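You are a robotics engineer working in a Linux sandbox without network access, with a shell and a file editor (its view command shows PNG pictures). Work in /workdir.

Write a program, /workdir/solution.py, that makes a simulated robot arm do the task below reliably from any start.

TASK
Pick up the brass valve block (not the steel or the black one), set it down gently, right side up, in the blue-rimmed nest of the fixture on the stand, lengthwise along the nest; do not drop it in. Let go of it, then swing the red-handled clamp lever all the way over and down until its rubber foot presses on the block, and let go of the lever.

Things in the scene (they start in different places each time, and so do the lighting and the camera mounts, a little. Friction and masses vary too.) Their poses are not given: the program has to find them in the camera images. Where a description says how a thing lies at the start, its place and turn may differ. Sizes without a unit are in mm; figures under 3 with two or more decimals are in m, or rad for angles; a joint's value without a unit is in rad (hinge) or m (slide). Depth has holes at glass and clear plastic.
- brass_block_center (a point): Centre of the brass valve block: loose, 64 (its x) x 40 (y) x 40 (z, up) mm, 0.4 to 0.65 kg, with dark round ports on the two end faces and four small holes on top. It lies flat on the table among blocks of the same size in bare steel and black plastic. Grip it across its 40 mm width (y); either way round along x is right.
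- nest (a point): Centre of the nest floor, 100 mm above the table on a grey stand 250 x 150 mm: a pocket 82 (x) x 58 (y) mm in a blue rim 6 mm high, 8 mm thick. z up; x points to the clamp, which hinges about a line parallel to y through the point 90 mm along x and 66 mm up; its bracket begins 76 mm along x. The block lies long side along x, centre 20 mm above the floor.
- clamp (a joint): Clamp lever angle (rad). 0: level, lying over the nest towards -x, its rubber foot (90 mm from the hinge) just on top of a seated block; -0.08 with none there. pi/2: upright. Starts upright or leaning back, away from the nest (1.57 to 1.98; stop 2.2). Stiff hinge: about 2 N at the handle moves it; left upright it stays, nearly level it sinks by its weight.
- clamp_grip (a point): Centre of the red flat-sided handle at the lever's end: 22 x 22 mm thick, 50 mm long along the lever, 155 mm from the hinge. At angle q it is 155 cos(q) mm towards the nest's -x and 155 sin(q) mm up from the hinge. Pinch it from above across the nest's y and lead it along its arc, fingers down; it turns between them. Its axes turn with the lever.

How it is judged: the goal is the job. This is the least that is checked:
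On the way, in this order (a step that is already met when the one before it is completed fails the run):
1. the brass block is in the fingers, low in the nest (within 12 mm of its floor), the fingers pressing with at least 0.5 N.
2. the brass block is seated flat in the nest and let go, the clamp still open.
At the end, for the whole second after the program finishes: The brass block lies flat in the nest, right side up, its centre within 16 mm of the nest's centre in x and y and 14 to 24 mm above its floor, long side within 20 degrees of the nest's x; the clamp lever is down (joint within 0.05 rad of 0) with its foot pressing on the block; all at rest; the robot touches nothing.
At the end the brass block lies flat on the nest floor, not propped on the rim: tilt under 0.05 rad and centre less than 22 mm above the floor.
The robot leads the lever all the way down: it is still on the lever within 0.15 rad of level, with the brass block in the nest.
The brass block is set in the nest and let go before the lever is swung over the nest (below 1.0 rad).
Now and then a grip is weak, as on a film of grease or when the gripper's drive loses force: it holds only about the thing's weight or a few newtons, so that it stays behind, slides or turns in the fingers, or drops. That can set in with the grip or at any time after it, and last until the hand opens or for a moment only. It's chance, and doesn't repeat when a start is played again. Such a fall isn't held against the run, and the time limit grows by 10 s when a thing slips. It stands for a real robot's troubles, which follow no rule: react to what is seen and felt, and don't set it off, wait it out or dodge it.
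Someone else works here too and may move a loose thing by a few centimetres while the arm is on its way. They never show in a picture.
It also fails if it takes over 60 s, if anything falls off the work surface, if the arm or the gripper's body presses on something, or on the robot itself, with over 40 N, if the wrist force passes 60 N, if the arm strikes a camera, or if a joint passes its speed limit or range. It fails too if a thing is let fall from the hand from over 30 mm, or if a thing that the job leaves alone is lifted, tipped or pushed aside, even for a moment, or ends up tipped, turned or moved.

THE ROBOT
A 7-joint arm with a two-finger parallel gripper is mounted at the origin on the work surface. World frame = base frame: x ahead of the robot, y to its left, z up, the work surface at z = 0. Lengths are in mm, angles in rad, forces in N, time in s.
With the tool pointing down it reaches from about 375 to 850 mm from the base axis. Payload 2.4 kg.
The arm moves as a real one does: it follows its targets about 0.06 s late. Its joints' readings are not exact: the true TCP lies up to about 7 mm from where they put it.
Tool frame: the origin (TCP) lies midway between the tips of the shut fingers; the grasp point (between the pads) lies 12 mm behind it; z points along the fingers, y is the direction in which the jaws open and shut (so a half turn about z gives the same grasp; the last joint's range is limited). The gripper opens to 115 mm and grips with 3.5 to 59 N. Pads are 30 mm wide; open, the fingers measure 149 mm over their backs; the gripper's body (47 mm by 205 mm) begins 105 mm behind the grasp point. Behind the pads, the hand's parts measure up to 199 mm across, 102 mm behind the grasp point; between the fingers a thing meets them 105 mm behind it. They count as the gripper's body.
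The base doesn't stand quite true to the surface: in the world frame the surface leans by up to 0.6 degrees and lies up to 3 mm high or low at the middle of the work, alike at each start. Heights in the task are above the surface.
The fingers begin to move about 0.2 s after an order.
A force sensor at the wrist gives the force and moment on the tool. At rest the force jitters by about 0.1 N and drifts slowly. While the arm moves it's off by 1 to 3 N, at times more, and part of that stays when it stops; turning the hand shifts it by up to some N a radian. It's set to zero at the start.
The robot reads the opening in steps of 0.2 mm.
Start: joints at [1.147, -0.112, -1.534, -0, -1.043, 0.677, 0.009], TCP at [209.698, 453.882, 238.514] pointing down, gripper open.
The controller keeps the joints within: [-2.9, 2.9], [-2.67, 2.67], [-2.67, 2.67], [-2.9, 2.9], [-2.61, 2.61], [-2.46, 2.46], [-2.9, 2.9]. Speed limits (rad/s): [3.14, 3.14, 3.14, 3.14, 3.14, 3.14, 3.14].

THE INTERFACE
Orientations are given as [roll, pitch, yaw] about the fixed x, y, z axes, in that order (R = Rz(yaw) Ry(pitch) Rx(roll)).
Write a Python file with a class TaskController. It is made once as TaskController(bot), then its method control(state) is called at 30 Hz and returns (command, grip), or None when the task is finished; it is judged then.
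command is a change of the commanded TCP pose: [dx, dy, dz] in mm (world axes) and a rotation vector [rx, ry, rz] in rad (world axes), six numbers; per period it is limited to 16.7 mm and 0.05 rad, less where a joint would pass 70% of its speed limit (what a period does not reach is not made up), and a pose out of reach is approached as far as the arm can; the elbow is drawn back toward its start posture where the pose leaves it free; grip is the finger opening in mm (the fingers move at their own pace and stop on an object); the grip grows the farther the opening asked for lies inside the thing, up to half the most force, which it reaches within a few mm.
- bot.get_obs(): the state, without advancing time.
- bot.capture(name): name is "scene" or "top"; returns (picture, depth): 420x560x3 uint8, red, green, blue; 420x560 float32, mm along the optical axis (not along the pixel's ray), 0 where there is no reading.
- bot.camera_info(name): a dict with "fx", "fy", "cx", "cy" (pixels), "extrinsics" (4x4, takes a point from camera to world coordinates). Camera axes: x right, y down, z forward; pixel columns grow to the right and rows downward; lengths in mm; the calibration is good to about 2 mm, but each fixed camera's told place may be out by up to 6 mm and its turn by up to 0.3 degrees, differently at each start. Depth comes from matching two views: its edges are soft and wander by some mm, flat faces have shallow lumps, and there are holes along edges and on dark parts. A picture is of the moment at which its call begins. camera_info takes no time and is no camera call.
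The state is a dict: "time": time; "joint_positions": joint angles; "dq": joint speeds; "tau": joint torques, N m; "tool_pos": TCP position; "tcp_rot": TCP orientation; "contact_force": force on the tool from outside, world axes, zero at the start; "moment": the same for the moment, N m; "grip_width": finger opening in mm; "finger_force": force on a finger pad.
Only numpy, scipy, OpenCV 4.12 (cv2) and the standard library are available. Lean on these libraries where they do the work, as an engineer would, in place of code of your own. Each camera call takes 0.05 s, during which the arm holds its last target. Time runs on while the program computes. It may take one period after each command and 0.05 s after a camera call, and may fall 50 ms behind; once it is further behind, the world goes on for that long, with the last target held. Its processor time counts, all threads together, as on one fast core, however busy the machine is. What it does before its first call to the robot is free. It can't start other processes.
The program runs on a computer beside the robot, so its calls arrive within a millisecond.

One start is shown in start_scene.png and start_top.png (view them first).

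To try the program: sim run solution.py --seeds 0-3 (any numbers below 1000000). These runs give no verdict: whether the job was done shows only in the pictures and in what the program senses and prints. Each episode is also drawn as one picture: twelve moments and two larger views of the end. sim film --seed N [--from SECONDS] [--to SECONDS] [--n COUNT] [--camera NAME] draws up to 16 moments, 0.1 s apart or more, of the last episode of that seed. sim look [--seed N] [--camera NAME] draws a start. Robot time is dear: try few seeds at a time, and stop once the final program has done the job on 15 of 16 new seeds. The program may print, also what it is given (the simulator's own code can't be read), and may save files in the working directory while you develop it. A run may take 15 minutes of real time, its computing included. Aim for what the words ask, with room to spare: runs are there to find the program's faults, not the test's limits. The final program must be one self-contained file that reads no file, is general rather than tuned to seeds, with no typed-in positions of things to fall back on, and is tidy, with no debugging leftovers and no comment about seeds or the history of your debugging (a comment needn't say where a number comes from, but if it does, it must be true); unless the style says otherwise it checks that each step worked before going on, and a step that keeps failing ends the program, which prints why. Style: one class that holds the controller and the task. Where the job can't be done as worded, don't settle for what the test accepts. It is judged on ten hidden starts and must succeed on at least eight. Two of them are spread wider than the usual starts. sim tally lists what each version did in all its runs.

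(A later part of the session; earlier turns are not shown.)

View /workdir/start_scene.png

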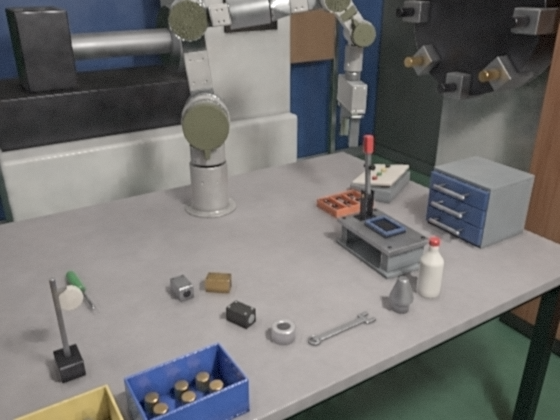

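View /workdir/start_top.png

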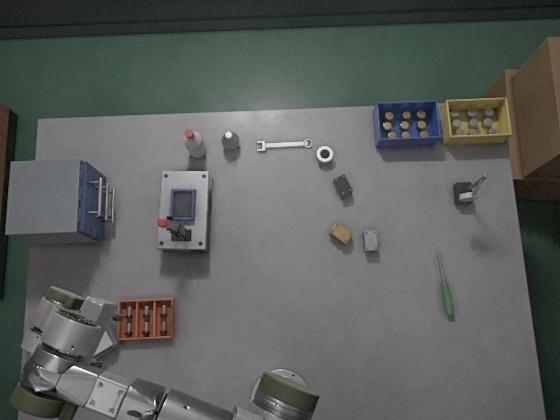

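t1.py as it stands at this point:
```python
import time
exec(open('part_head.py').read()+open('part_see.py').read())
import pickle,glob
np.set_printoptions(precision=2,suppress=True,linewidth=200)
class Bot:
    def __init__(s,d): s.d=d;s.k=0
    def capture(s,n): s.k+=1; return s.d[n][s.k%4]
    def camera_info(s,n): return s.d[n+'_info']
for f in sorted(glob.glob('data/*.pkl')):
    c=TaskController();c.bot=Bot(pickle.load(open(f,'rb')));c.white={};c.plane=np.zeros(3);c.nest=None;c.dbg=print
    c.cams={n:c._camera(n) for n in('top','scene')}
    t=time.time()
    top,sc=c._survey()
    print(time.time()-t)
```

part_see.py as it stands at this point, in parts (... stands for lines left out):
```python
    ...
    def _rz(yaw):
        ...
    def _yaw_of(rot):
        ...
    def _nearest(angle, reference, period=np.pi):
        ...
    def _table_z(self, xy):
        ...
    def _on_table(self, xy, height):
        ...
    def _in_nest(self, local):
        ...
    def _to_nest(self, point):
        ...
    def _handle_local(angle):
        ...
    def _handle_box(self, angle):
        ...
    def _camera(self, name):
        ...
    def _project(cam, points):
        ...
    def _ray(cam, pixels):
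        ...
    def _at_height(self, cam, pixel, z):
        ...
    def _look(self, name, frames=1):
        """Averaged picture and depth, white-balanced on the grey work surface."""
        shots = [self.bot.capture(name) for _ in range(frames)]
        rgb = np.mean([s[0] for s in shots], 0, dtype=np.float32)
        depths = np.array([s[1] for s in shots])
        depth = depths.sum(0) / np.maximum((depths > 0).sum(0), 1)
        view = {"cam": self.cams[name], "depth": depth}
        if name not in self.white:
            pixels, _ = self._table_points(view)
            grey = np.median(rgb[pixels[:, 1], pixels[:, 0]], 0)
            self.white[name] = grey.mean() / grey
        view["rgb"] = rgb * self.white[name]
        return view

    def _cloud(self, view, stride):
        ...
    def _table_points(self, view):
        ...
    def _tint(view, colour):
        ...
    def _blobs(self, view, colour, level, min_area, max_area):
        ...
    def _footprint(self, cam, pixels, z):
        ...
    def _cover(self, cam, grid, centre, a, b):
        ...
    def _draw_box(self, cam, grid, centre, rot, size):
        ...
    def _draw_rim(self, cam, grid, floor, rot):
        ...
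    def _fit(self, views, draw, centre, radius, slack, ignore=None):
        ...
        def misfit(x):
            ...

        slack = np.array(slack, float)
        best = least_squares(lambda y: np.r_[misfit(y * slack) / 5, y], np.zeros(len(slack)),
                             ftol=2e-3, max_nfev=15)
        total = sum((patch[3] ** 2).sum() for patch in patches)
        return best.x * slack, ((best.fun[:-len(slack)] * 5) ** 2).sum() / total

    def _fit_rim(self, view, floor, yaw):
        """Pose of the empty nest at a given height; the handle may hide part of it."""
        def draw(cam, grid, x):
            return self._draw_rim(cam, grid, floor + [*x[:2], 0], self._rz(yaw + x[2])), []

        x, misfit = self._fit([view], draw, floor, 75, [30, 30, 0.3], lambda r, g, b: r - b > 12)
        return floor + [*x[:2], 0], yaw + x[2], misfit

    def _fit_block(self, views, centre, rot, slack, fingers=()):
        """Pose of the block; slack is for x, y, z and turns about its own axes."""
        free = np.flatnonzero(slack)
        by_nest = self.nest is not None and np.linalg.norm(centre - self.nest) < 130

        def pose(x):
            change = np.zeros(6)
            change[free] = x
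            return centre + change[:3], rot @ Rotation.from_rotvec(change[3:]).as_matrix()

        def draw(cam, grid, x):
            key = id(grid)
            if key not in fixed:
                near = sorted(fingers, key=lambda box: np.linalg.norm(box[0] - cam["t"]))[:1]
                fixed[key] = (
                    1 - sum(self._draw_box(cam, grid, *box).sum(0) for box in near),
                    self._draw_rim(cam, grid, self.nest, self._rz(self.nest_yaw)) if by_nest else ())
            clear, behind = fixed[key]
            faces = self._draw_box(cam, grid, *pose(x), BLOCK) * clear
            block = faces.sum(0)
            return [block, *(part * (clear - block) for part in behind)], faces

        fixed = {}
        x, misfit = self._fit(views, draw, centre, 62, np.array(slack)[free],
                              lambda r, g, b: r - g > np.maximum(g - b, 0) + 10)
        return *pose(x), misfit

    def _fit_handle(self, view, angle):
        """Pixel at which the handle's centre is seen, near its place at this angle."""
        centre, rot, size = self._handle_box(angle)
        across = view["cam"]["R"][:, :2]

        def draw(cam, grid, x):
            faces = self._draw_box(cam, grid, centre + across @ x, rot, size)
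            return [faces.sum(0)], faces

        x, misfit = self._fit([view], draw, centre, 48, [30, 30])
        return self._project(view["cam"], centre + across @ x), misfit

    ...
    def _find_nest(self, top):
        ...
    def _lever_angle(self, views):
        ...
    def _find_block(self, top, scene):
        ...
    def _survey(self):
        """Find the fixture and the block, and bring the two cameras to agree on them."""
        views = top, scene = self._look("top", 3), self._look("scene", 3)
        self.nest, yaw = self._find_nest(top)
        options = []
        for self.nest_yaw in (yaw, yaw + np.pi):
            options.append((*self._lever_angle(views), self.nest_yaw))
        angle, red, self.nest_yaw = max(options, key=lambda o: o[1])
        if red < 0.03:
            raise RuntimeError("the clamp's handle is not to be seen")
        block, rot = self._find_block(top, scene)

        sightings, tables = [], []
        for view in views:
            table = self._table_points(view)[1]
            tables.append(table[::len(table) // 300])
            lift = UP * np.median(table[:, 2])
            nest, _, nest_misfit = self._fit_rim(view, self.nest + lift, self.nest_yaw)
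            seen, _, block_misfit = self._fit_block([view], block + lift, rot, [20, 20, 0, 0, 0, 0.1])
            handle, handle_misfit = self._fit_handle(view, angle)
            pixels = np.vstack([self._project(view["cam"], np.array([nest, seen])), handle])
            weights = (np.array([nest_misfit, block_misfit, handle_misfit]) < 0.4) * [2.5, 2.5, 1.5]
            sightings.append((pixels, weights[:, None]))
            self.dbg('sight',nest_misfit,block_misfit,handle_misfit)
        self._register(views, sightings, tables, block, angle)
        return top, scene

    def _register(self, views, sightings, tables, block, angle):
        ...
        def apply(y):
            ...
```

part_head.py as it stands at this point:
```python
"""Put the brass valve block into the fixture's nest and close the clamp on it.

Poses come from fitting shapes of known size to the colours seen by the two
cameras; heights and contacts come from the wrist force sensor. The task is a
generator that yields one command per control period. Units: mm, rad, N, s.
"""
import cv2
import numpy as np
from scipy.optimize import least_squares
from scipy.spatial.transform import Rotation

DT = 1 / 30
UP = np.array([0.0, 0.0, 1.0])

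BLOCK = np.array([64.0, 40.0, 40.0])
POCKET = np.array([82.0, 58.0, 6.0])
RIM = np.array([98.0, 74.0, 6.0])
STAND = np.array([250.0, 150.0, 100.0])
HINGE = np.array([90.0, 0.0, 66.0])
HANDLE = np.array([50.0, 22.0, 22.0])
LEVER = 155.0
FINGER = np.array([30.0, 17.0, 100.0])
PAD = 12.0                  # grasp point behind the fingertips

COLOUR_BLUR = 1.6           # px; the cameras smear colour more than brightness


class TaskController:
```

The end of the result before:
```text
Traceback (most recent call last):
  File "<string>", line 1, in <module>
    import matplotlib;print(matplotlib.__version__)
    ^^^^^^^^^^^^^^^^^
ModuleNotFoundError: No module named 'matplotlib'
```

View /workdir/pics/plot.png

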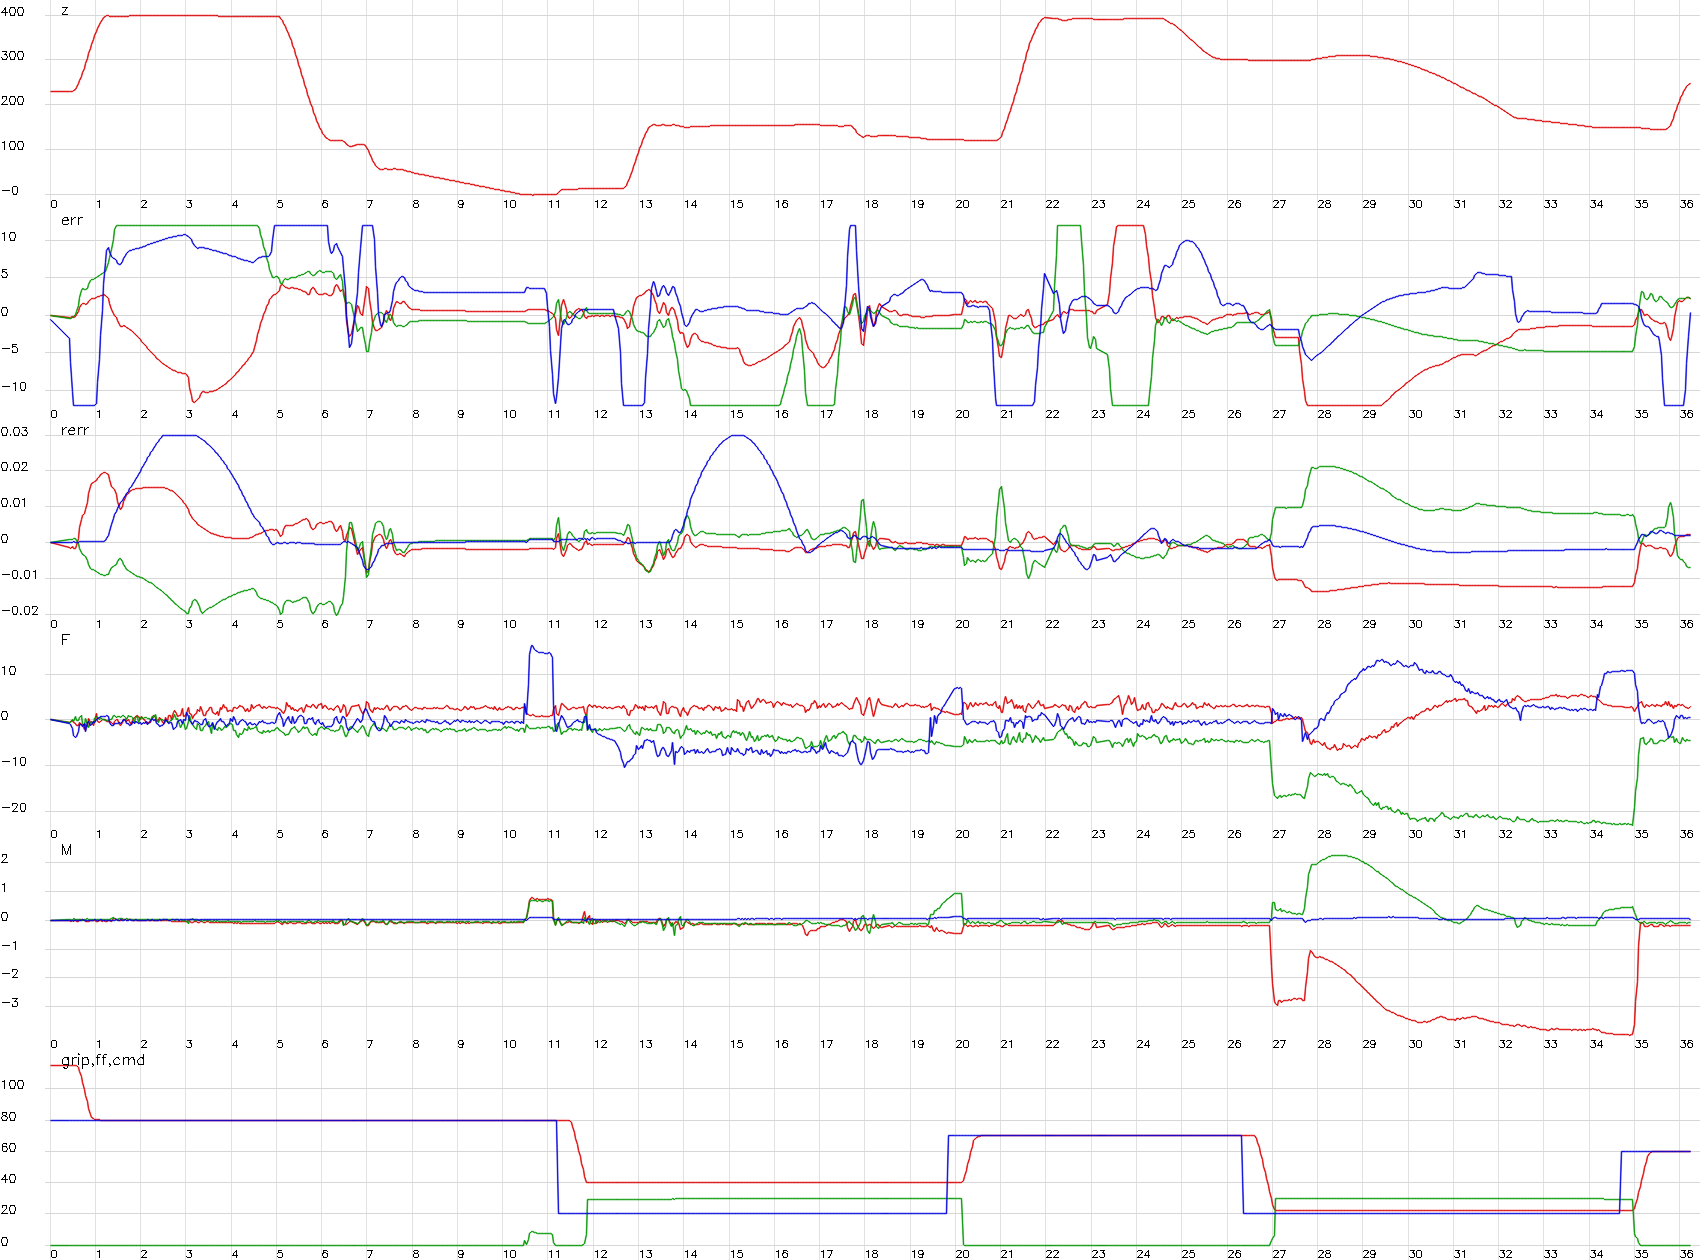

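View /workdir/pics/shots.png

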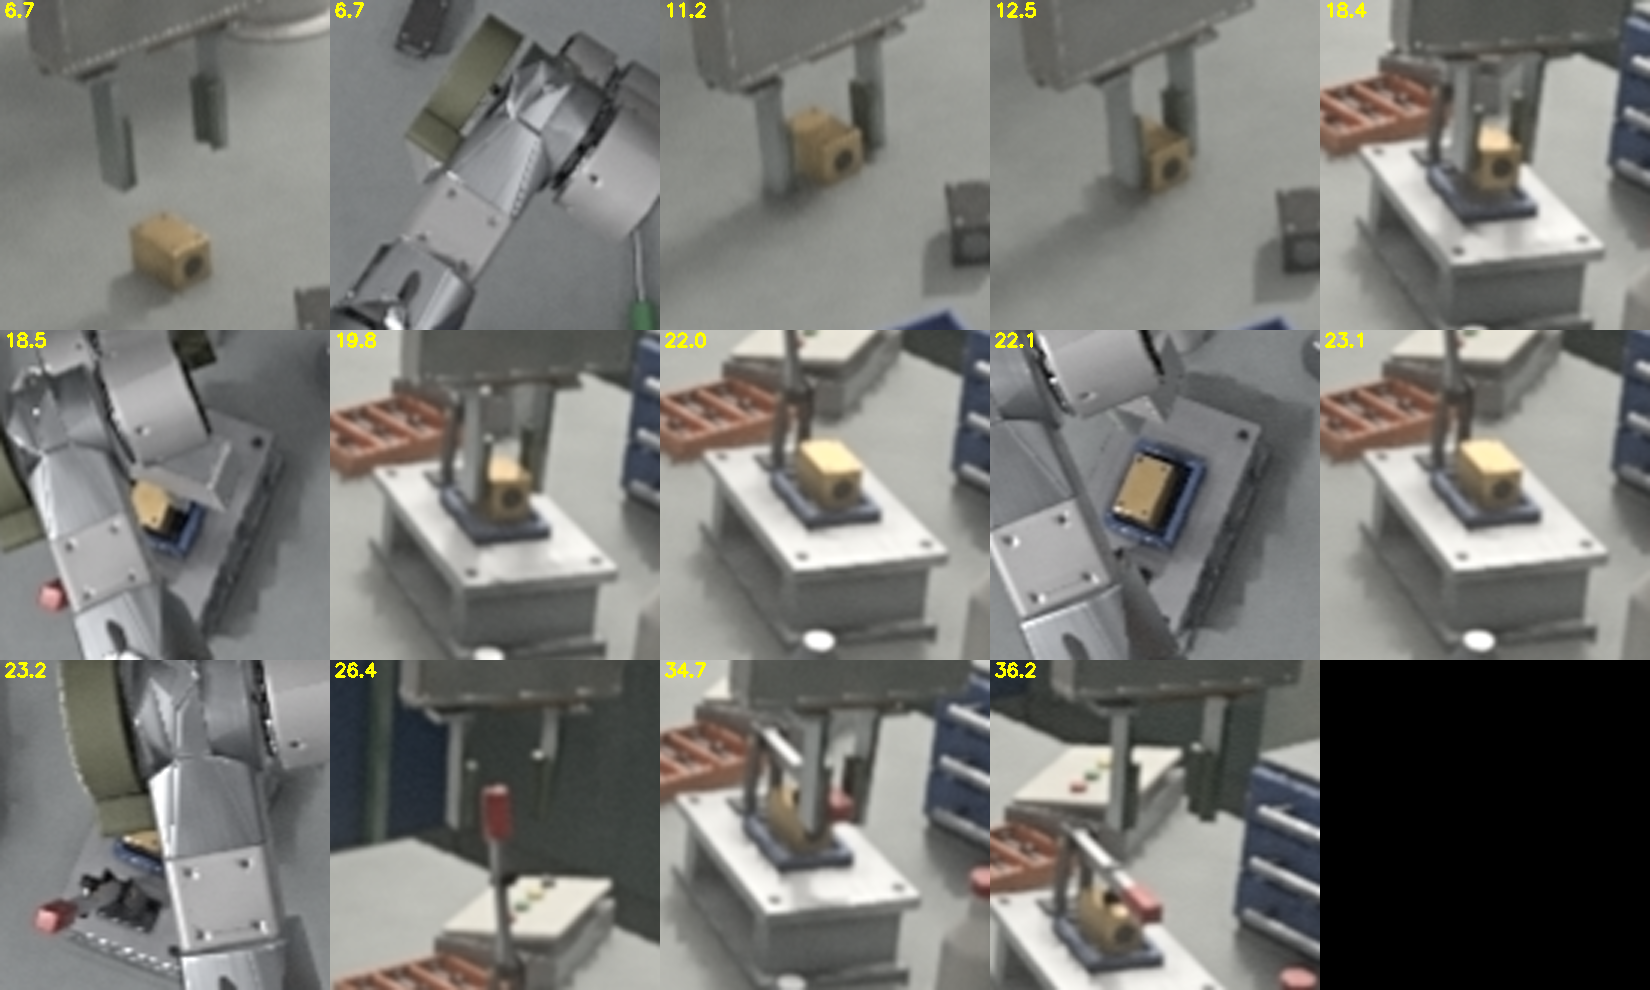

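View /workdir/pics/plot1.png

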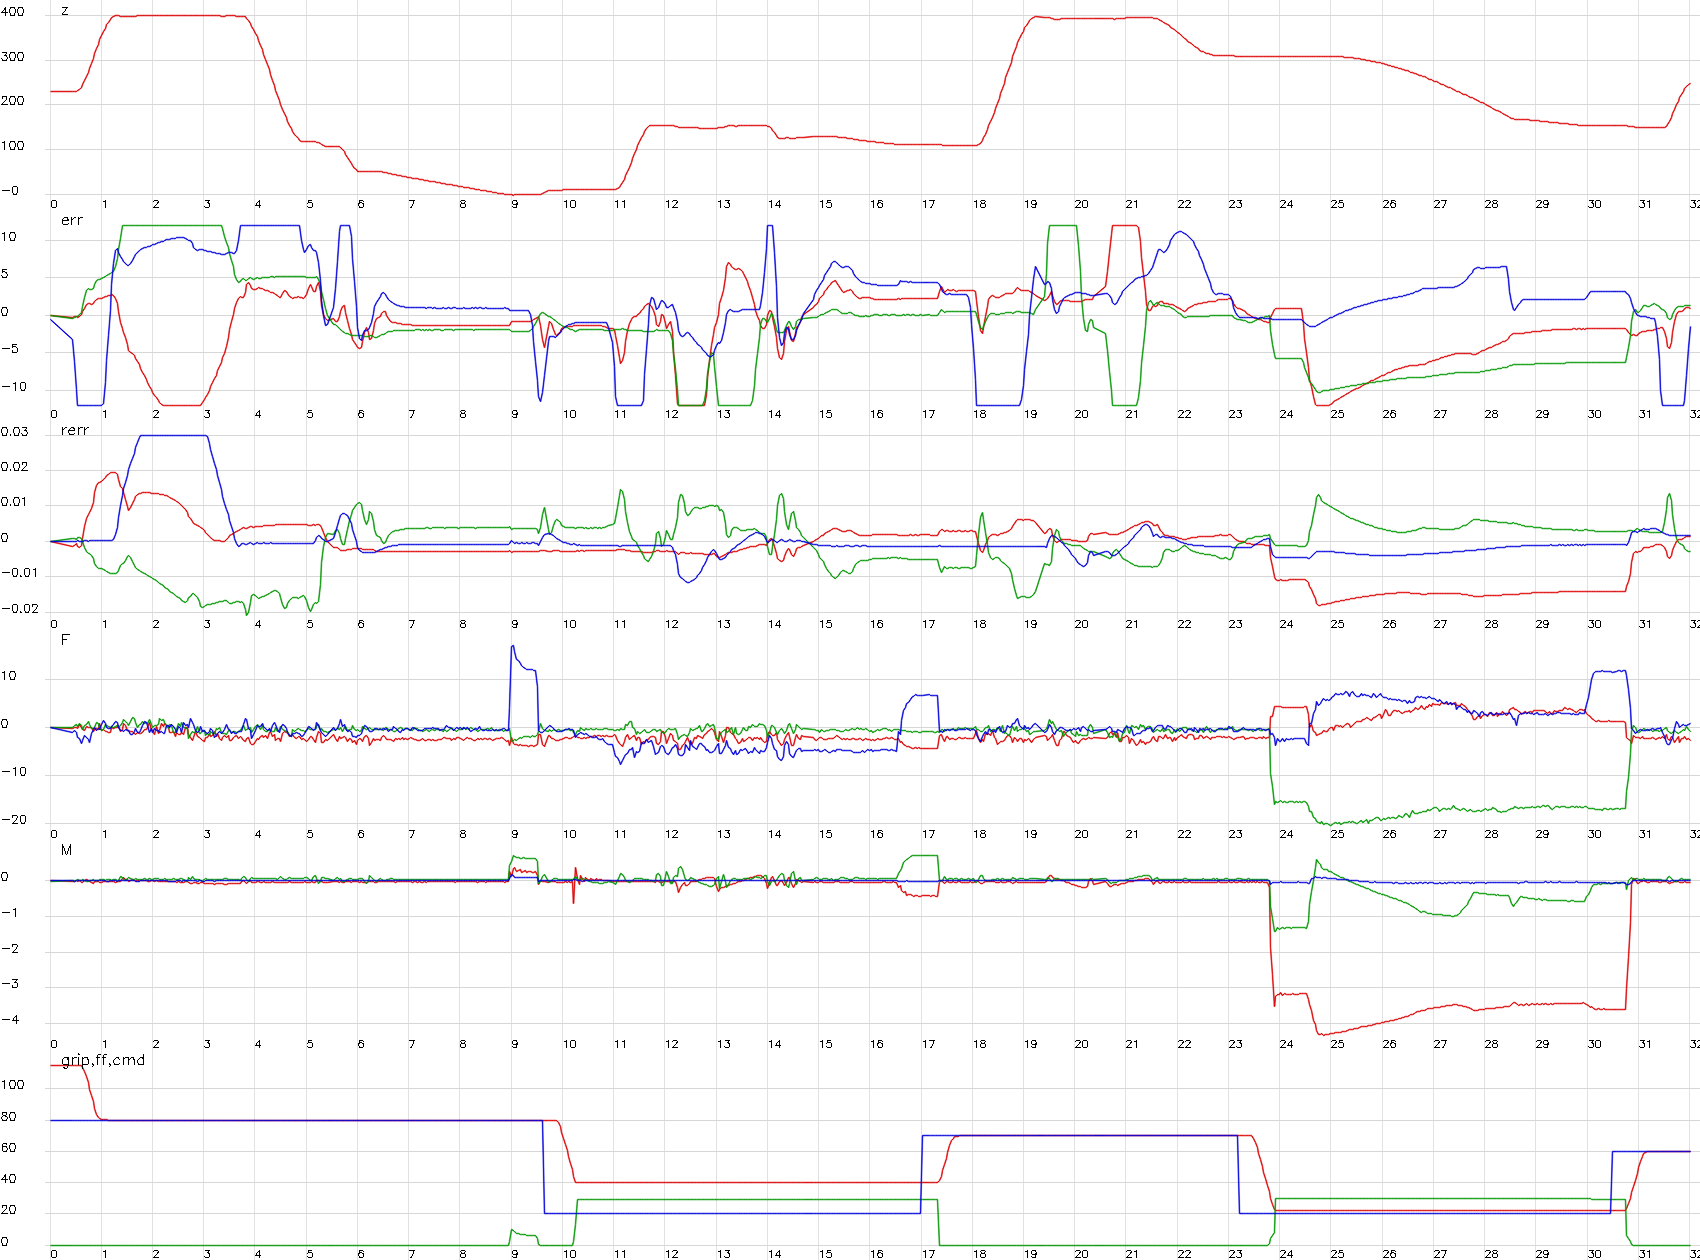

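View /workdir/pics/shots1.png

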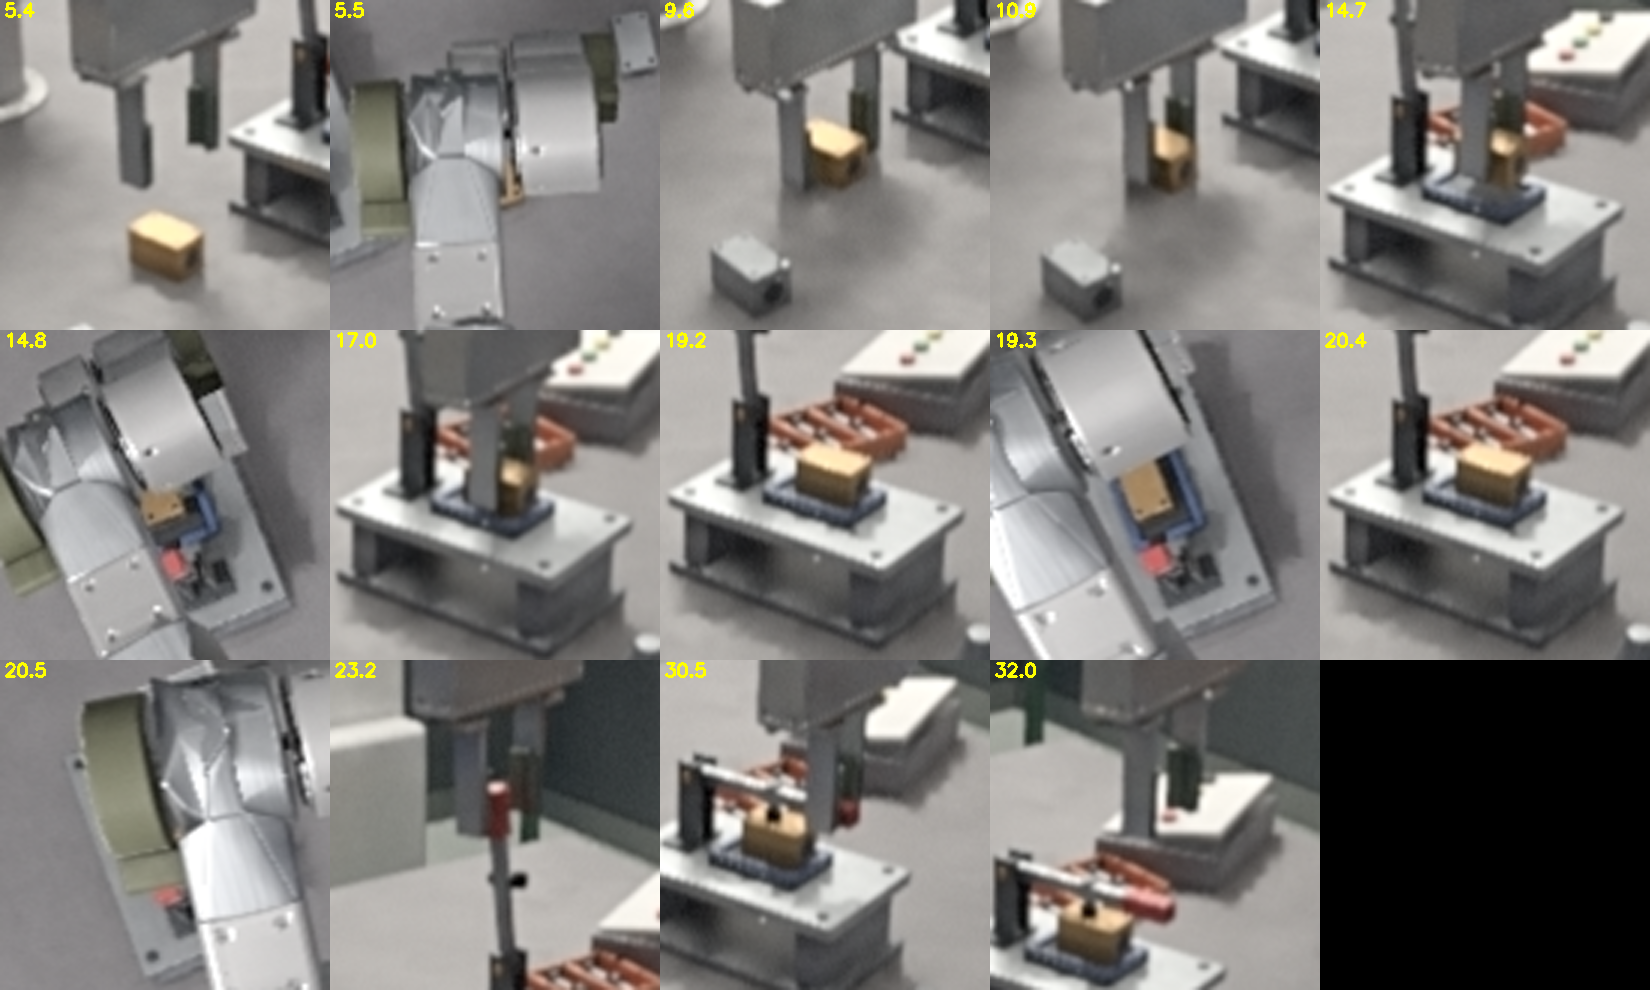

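```bash
cd /workdir; python3 - <<'E'
s=open('part_see.py').read()
a=s.index('    def _fit_block('); b=s.index('    def _fit_handle(')
s=s[:a]+'''    def _fit_block(self, views, centre, rot, slack, opening=None):
        """Pose of the block; slack is for x, y, z and turns about its own axes.

        With an opening, the fingers are drawn astride the block, and their place
        along it is fitted too. Near the fixture the first pictures, which show it
        empty, serve as the backdrop. Returns centre, rotation, misfit, finger place.
        """
        slack = np.r_[slack, 6.0 * bool(opening)]
        free = np.flatnonzero(slack)
        on_stand = centre[2] > STAND[2]

        def pose(x):
            change = np.zeros(7)
            change[free] = x
            return centre + change[:3], rot @ Rotation.from_rotvec(change[3:6]).as_matrix(), change[6]

        def draw(cam, grid, x):
            middle, turned, along = pose(x)
            faces = self._draw_box(cam, grid, middle, turned, BLOCK)
            fingers = 0.0
            if opening:
                out = np.sign((cam["t"] - middle) @ rot[:, 1]) * (opening + FINGER[1]) / 2
                up = TIP_HEIGHT + (FINGER[2] - BLOCK[2]) / 2
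                near, far = (self._draw_box(cam, grid, middle + rot @ [along, y, up], rot, FINGER).sum(0)
                             for y in (out, -out))
                faces *= 1 - near
                fingers = near + far * (1 - near - faces.sum(0))
            block = faces.sum(0)
            parts = [block, fingers] if opening else [block]
            return parts, faces, 1 - block - fingers

        x, misfit = self._fit(views, draw, centre, 58, slack[free], backdrop=on_stand)
        middle, turned, along = pose(x)
        return middle, turned, misfit, along

'''+s[b:]
a=s.index('    def _fit('); b=s.index('    def _fit_rim(')
s=s[:a]+'''    def _fit(self, views, draw, centre, radius, slack, cool_only=False, backdrop=False):
        """Fit a drawing to the colours within radius of centre.

        draw(cam, grid, x) returns the cover of its parts, of their faces and of what
        it leaves clear, for a pose change x of about the size of slack. The colours
        are solved for linearly, those of faces held near their part's. Returns x and
        the share of the colour variation that is left unexplained.
        """
        patches = []
        for view in views:
            cam = view["cam"]
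            pixel = self._project(cam, centre)
            half = radius * cam["f"][0] / ((centre - cam["t"]) @ cam["R"][:, 2])
            limit = view["depth"].shape[::-1]
            u0, v0 = np.clip(pixel - half, 0, limit).astype(int)
            u1, v1 = np.clip(pixel + half + 1, 0, limit).astype(int)
            if min(u1 - u0, v1 - v0) < half:
                continue
            window = np.s_[v0:v1, u0:u1]
            rgb = view["rgb"][window]
            warm = (rgb[..., 0] - rgb[..., 2] > 12) & cool_only
            used = cv2.dilate(warm.astype(np.uint8), np.ones((5, 5))) == 0
            if used.mean() > 0.3:
                behind = self.first[view["name"]][window] if backdrop else 0 * rgb
                patches.append((cam, np.mgrid[window][::-1].reshape(2, -1).astype(float), used,
                                rgb[used] @ CHROMA, behind[used] @ CHROMA))
        if not patches:
            return np.zeros(len(slack)), 1.0

        def misfit(x):
            out = []
            for cam, grid, used, chroma, behind in patches:
                parts, faces, clear = draw(cam, grid, x)
                covers = np.stack([clear, *parts, *faces], -1).reshape(*used.shape, -1)
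                covers = cv2.GaussianBlur(covers, (9, 9), COLOUR_BLUR)[used]
                rest = chroma - covers[:, :1] * behind
                rest, covers = rest - rest.mean(0), covers[:, 1:] - covers[:, 1:].mean(0)
                ridge = np.sqrt([0.01] * len(parts) + [8.0] * len(faces))
                colours = np.linalg.solve(covers.T @ covers + np.diag(ridge ** 2), covers.T @ rest)
                out += [(rest - covers @ colours).ravel(), (ridge[:, None] * colours).ravel()]
                self.last=(used,chroma,rest - covers @ colours,parts)
            return np.concatenate(out)

        slack = np.array(slack, float)
        best = least_squares(lambda y: np.r_[misfit(y * slack) / 5, y], np.zeros(len(slack)),
                             ftol=2e-3, max_nfev=15)
        total = sum(patch[3].var(0).sum() * len(patch[3]) for patch in patches)
        return best.x * slack, ((best.fun[:-len(slack)] * 5) ** 2).sum() / total

'''+s[b:]
s=s.replace('''            return self._draw_rim(cam, grid, floor + [*x[:2], 0], self._rz(yaw + x[2])), []
''','''            rim, hole = self._draw_rim(cam, grid, floor + [*x[:2], 0], self._rz(yaw + x[2]))
            return [rim, hole], [], 1 - rim - hole
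''').replace("lambda r, g, b: r - b > 12","cool_only=True").replace("return [faces.sum(0)], faces\n","return [faces.sum(0)], faces, 1 - faces.sum(0)\n")
s=s.replace('view = {"cam"','view = {"name": name, "cam"').replace('''rgb * self.white[name]
''','''rgb * self.white[name]
        self.first.setdefault(name, view["rgb"])
''').replace("seen, _, block_misfit =","seen, _, block_misfit, _ =")
open('part_see.py','w').write(s)
s=open('part_head.py').read()
s=s.replace("COLOUR_BLUR","TIP_HEIGHT = 13.0\nCHROMA = np.array([[0.5, -0.169], [-0.419, -0.331], [-0.081, 0.5]])    # RGB to Cr, Cb\nCOLOUR_BLUR")
open('part_head.py','w').write(s)
E
cat > t2.py <<'E'
import time,pickle,sys
exec(open('part_head.py').read()+open('part_see.py').read())
np.set_printoptions(precision=2,suppress=True,linewidth=200)
rows=[]
for f,items in (('runs/618_265.pkl',[(12.5,40,None),(18.4,40,34),(19.8,40,26),(22,None,23)]),('runs/517_208.pkl',[(10.9,40,None),(14.7,40,41),(17,40,20),(19.2,None,20)])):
    d=pickle.load(open(f,'rb'));c=TaskController();c.__dict__.update({k:d[k] for k in('cams','white','plane','nest','nest_yaw')})
    def view(n,t):
        S=[x for x in d['shots'] if x[0]==n and abs(x[1]['time']-t)<.3]
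        return dict(name=n,cam=c.cams[n],depth=S[0][2][1],rgb=(np.mean([x[2][0] for x in S],0)*c.white[n]).astype('f4')),S[0][1]
    c.first={n:view(n,.2)[0]['rgb'] for n in('top','scene')}
    ims=[]
    for t,op,z in items:
        v,st=view('scene',t);tcp=st['tool_pos'];R=c._rz(st['tcp_rot'][2] if op else c.nest_yaw)
        cen=c._on_table(tcp,20) if z is None else c._in_nest([0,0,z])
        for sl in ([15,15,0,0,0,0],[15,15,0,0,.2,0]):
            t0=time.time();b,r,m,al=c._fit_block([v],cen,R,sl,op)
            print(t,'nest',c._to_nest(b),'tcp-b',(tcp-b)@R,Rotation.from_matrix(R.T@r).as_rotvec(),round(m,3),round(al,1),round(time.time()-t0,3))
            if sl[4]==0:
              used,ch,res,parts=c.last;sh=used.shape
              up=lambda a:cv2.resize(np.clip(a,0,255).astype('u1'),(220,220),interpolation=cv2.INTER_NEAREST)
              g=lambda a:cv2.cvtColor(up(a.reshape(sh)),cv2.COLOR_GRAY2BGR)
              p=c._project(v['cam'],cen)
              ims.append(np.vstack([up(cv2.getRectSubPix(v['rgb'][...,::-1].copy(),sh[::-1],tuple(p))),g(parts[0]*255+(parts[1]*100 if op else 0)),g(128-ch[:,1]*5),g(128-res[:,1]*5)]))
    vs=[view(n,items[-1][0])[0] for n in('top','scene')]
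    b,r,m,al=c._fit_block(vs,c._in_nest([0,0,20]),c._rz(c.nest_yaw),[10,10,5,.1,.1,.2]);print('both',c._to_nest(b),Rotation.from_matrix(R.T@r).as_rotvec(),m)
    rows+=ims
cv2.imwrite('pics/fit.png',np.hstack(rows))
E
OMP_NUM_THREADS=1 python3 t2.py
```

View /workdir/pics/fit.png

```text
12.5 nest [-61.33 602.09 -82.22] tcp-b [-0.19 -2.45 -9.73] [0. 0. 0.] 0.065 -3.5 0.017
12.5 nest [-61.59 601.89 -82.22] tcp-b [ 0.14 -2.44 -9.73] [-0.   -0.12 -0.  ] 0.058 -3.5 0.028
18.4 nest [-3.12 -3.16 34.  ] tcp-b [ 1.98  2.78 -7.04] [0. 0. 0.] 0.054 1.1 0.019
18.4 nest [-3.14 -3.15 34.  ] tcp-b [ 2.    2.77 -7.04] [-0. -0. -0.] 0.054 1.1 0.022
19.8 nest [-5.61 -0.78 26.  ] tcp-b [ 5.03  2.47 -7.94] [0. 0. 0.] 0.059 2.3 0.015
19.8 nest [-5.59 -0.79 26.  ] tcp-b [ 5.    2.48 -7.94] [ 0. -0. -0.] 0.059 2.3 0.018
22 nest [-0.92 -0.72 23.  ] tcp-b [  1.12   3.17 269.06] [0. 0. 0.] 0.074 0.0 0.006
22 nest [-3.17  0.06 23.  ] tcp-b [  3.37   2.39 269.06] [ 0.   -0.18  0.  ] 0.052 0.0 0.014
both [ 5.32 -6.09 18.63] [-0.05 -0.14  0.05] 0.037928484528682666
10.9 nest [118.62 191.82 -81.32] tcp-b [ 3.26  3.04 -7.78] [0. 0. 0.] 0.074 3.5 0.022
10.9 nest [120.6  190.75 -81.32] tcp-b [ 1.24  4.03 -7.78] [-0.   -0.11 -0.  ] 0.068 2.1 0.026
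14.7 nest [-8.78  3.67 41.  ] tcp-b [  8.91  -3.2  -13.02] [0. 0. 0.] 0.049 3.1 0.022
14.7 nest [-7.04  0.17 41.  ] tcp-b [  7.16   0.29 -13.02] [-0.   -0.18 -0.  ] 0.043 3.5 0.025
17 nest [-3.58 -6.5  20.  ] tcp-b [ 1.43  7.2  -8.62] [0. 0. 0.] 0.056 2.0 0.029
17 nest [  1.74 -11.44  20.  ] tcp-b [-3.89 12.13 -8.62] [-0.   -0.29  0.  ] 0.042 -0.3 0.025
19.2 nest [-3.15 -9.06 20.  ] tcp-b [  0.64   9.83 276.17] [0. 0. 0.] 0.047 0.0 0.011
19.2 nest [-2.65 -8.69 20.  ] tcp-b [  0.13   9.46 276.17] [-0.   -0.14 -0.  ] 0.043 0.0 0.014
both [-0.49 -7.48 18.58] [-0.25 -0.14  0.04] 0.060672066728906675
```

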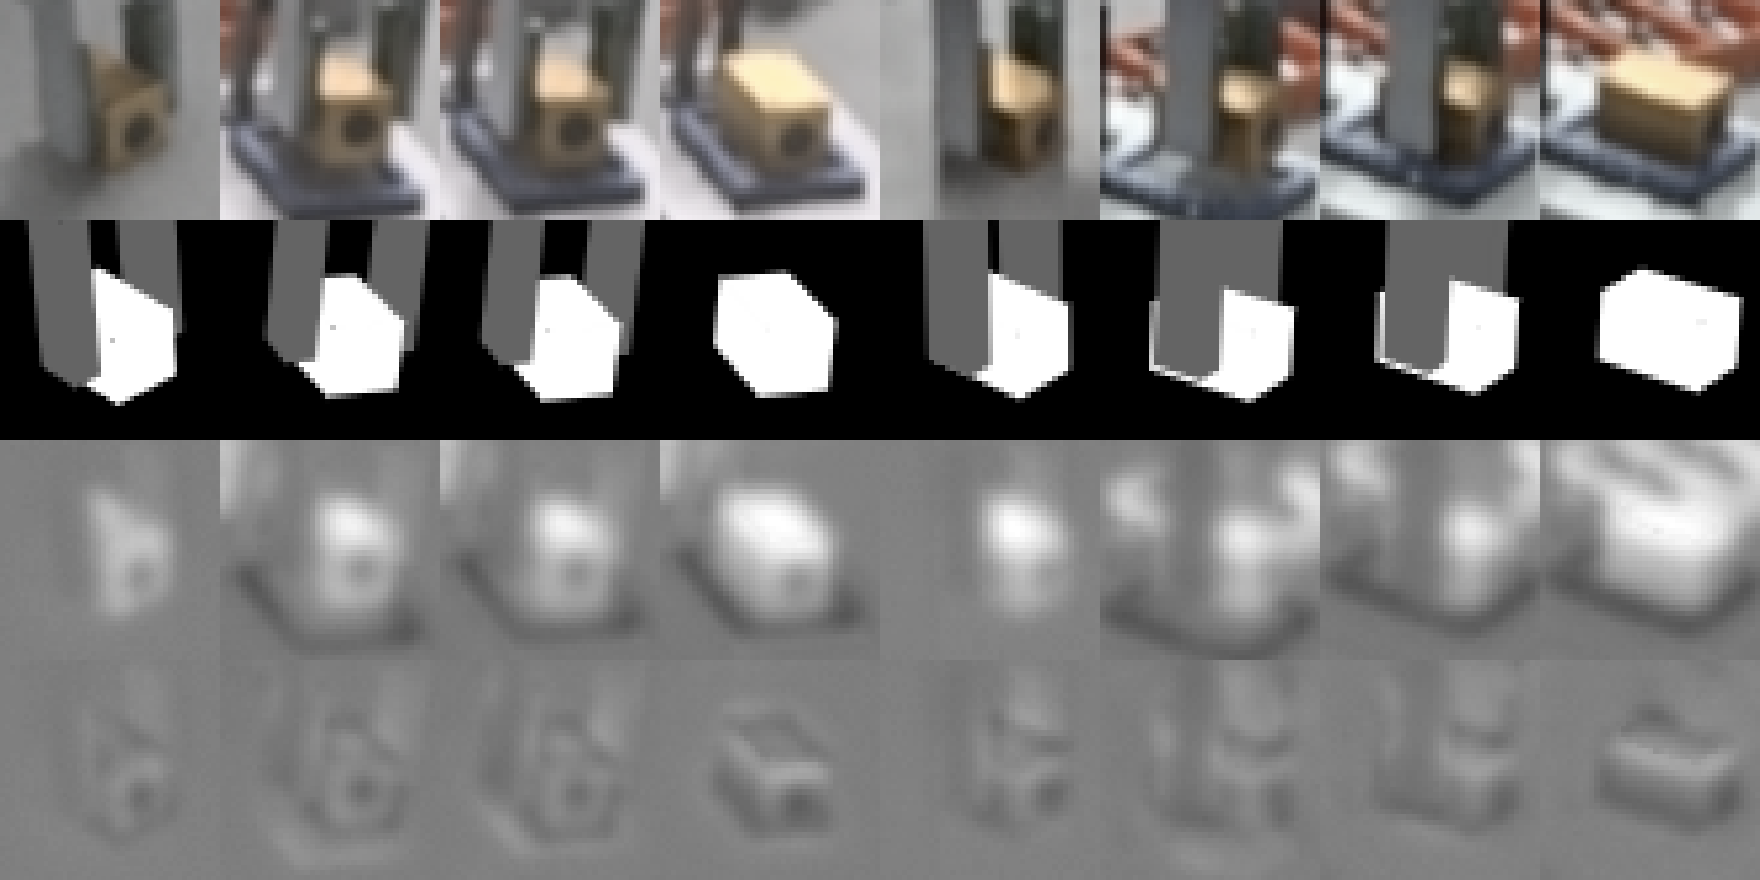

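```bash
cd /workdir; sed -i 's/\[8.0\] \* len(faces)/[FACE_RIDGE] * len(faces)/; s/(9, 9), COLOUR_BLUR/(11, 11), COLOUR_BLUR/' part_see.py
cat > t3.py <<'E'
import time
exec(open('part_head.py').read()+open('part_see.py').read())
import pickle,glob
np.set_printoptions(precision=3,suppress=True,linewidth=200)
class Bot:
    def __init__(s,d): s.d=d;s.k=0
    def capture(s,n): s.k+=1; return s.d[n][s.k%4]
    def camera_info(s,n): return s.d[n+'_info']
D=[pickle.load(open(f,'rb')) for f in sorted(glob.glob('data/*.pkl'))]
for COLOUR_BLUR in (1.3,1.6,1.9,2.2):
 for FACE_RIDGE in (.3,2,8,40):
  out=[]
  for d in D:
    c=TaskController();c.bot=Bot(d);c.white={};c.first={};c.plane=np.zeros(3);c.nest=None;c.dbg=lambda *a:0
    c.cams={n:c._camera(n) for n in('top','scene')}
    top,sc=c._survey();b,R=c._find_block(top,sc)
    b1,R1,m1,_=c._fit_block([sc],b,R,[15,15,0,0,0,.3])
    b2,R2,m2,_=c._fit_block([top,sc],b,R,[15,15,15,.3,.3,.3])
    out.append([m1,m2,np.linalg.norm(b1-b),Rotation.from_matrix(R.T@R1).as_rotvec()[2],*Rotation.from_matrix(R.T@R2).as_rotvec(),b2[2]-b[2]])
  print(COLOUR_BLUR,FACE_RIDGE,np.sqrt(np.mean(np.square(out),0)))
E
OMP_NUM_THREADS=1 python3 t3.py; python3 pl.py runs/618_265.pkl 11 15
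```

View /workdir/pics/plot.png

```text
1.3 0.3 [0.042 0.024 1.523 0.029 0.128 0.075 0.022 2.002]
1.3 2 [0.044 0.026 1.427 0.029 0.123 0.073 0.022 1.963]
1.3 8 [0.048 0.032 1.279 0.028 0.111 0.067 0.021 1.609]
1.3 40 [0.066 0.046 1.005 0.037 0.12  0.028 0.027 0.959]
1.6 0.3 [0.034 0.017 1.643 0.029 0.139 0.07  0.021 2.107]
1.6 2 [0.036 0.019 1.526 0.032 0.123 0.07  0.021 1.929]
1.6 8 [0.041 0.025 1.258 0.028 0.113 0.064 0.017 1.621]
1.6 40 [0.059 0.039 1.062 0.048 0.126 0.03  0.039 0.943]
1.9 0.3 [0.03  0.014 1.856 0.027 0.117 0.065 0.022 1.907]
1.9 2 [0.031 0.016 1.595 0.03  0.108 0.065 0.021 1.775]
1.9 8 [0.037 0.022 1.25  0.029 0.131 0.062 0.018 1.617]
1.9 40 [0.056 0.035 1.1   0.054 0.13  0.039 0.049 0.958]
2.2 0.3 [0.028 0.012 2.001 0.031 0.175 0.06  0.022 2.234]
2.2 2 [0.03  0.016 1.65  0.028 0.126 0.062 0.021 1.89 ]
2.2 8 [0.036 0.022 1.394 0.03  0.133 0.058 0.018 1.551]
2.2 40 [0.056 0.034 1.256 0.053 0.134 0.04  0.049 0.944]
```

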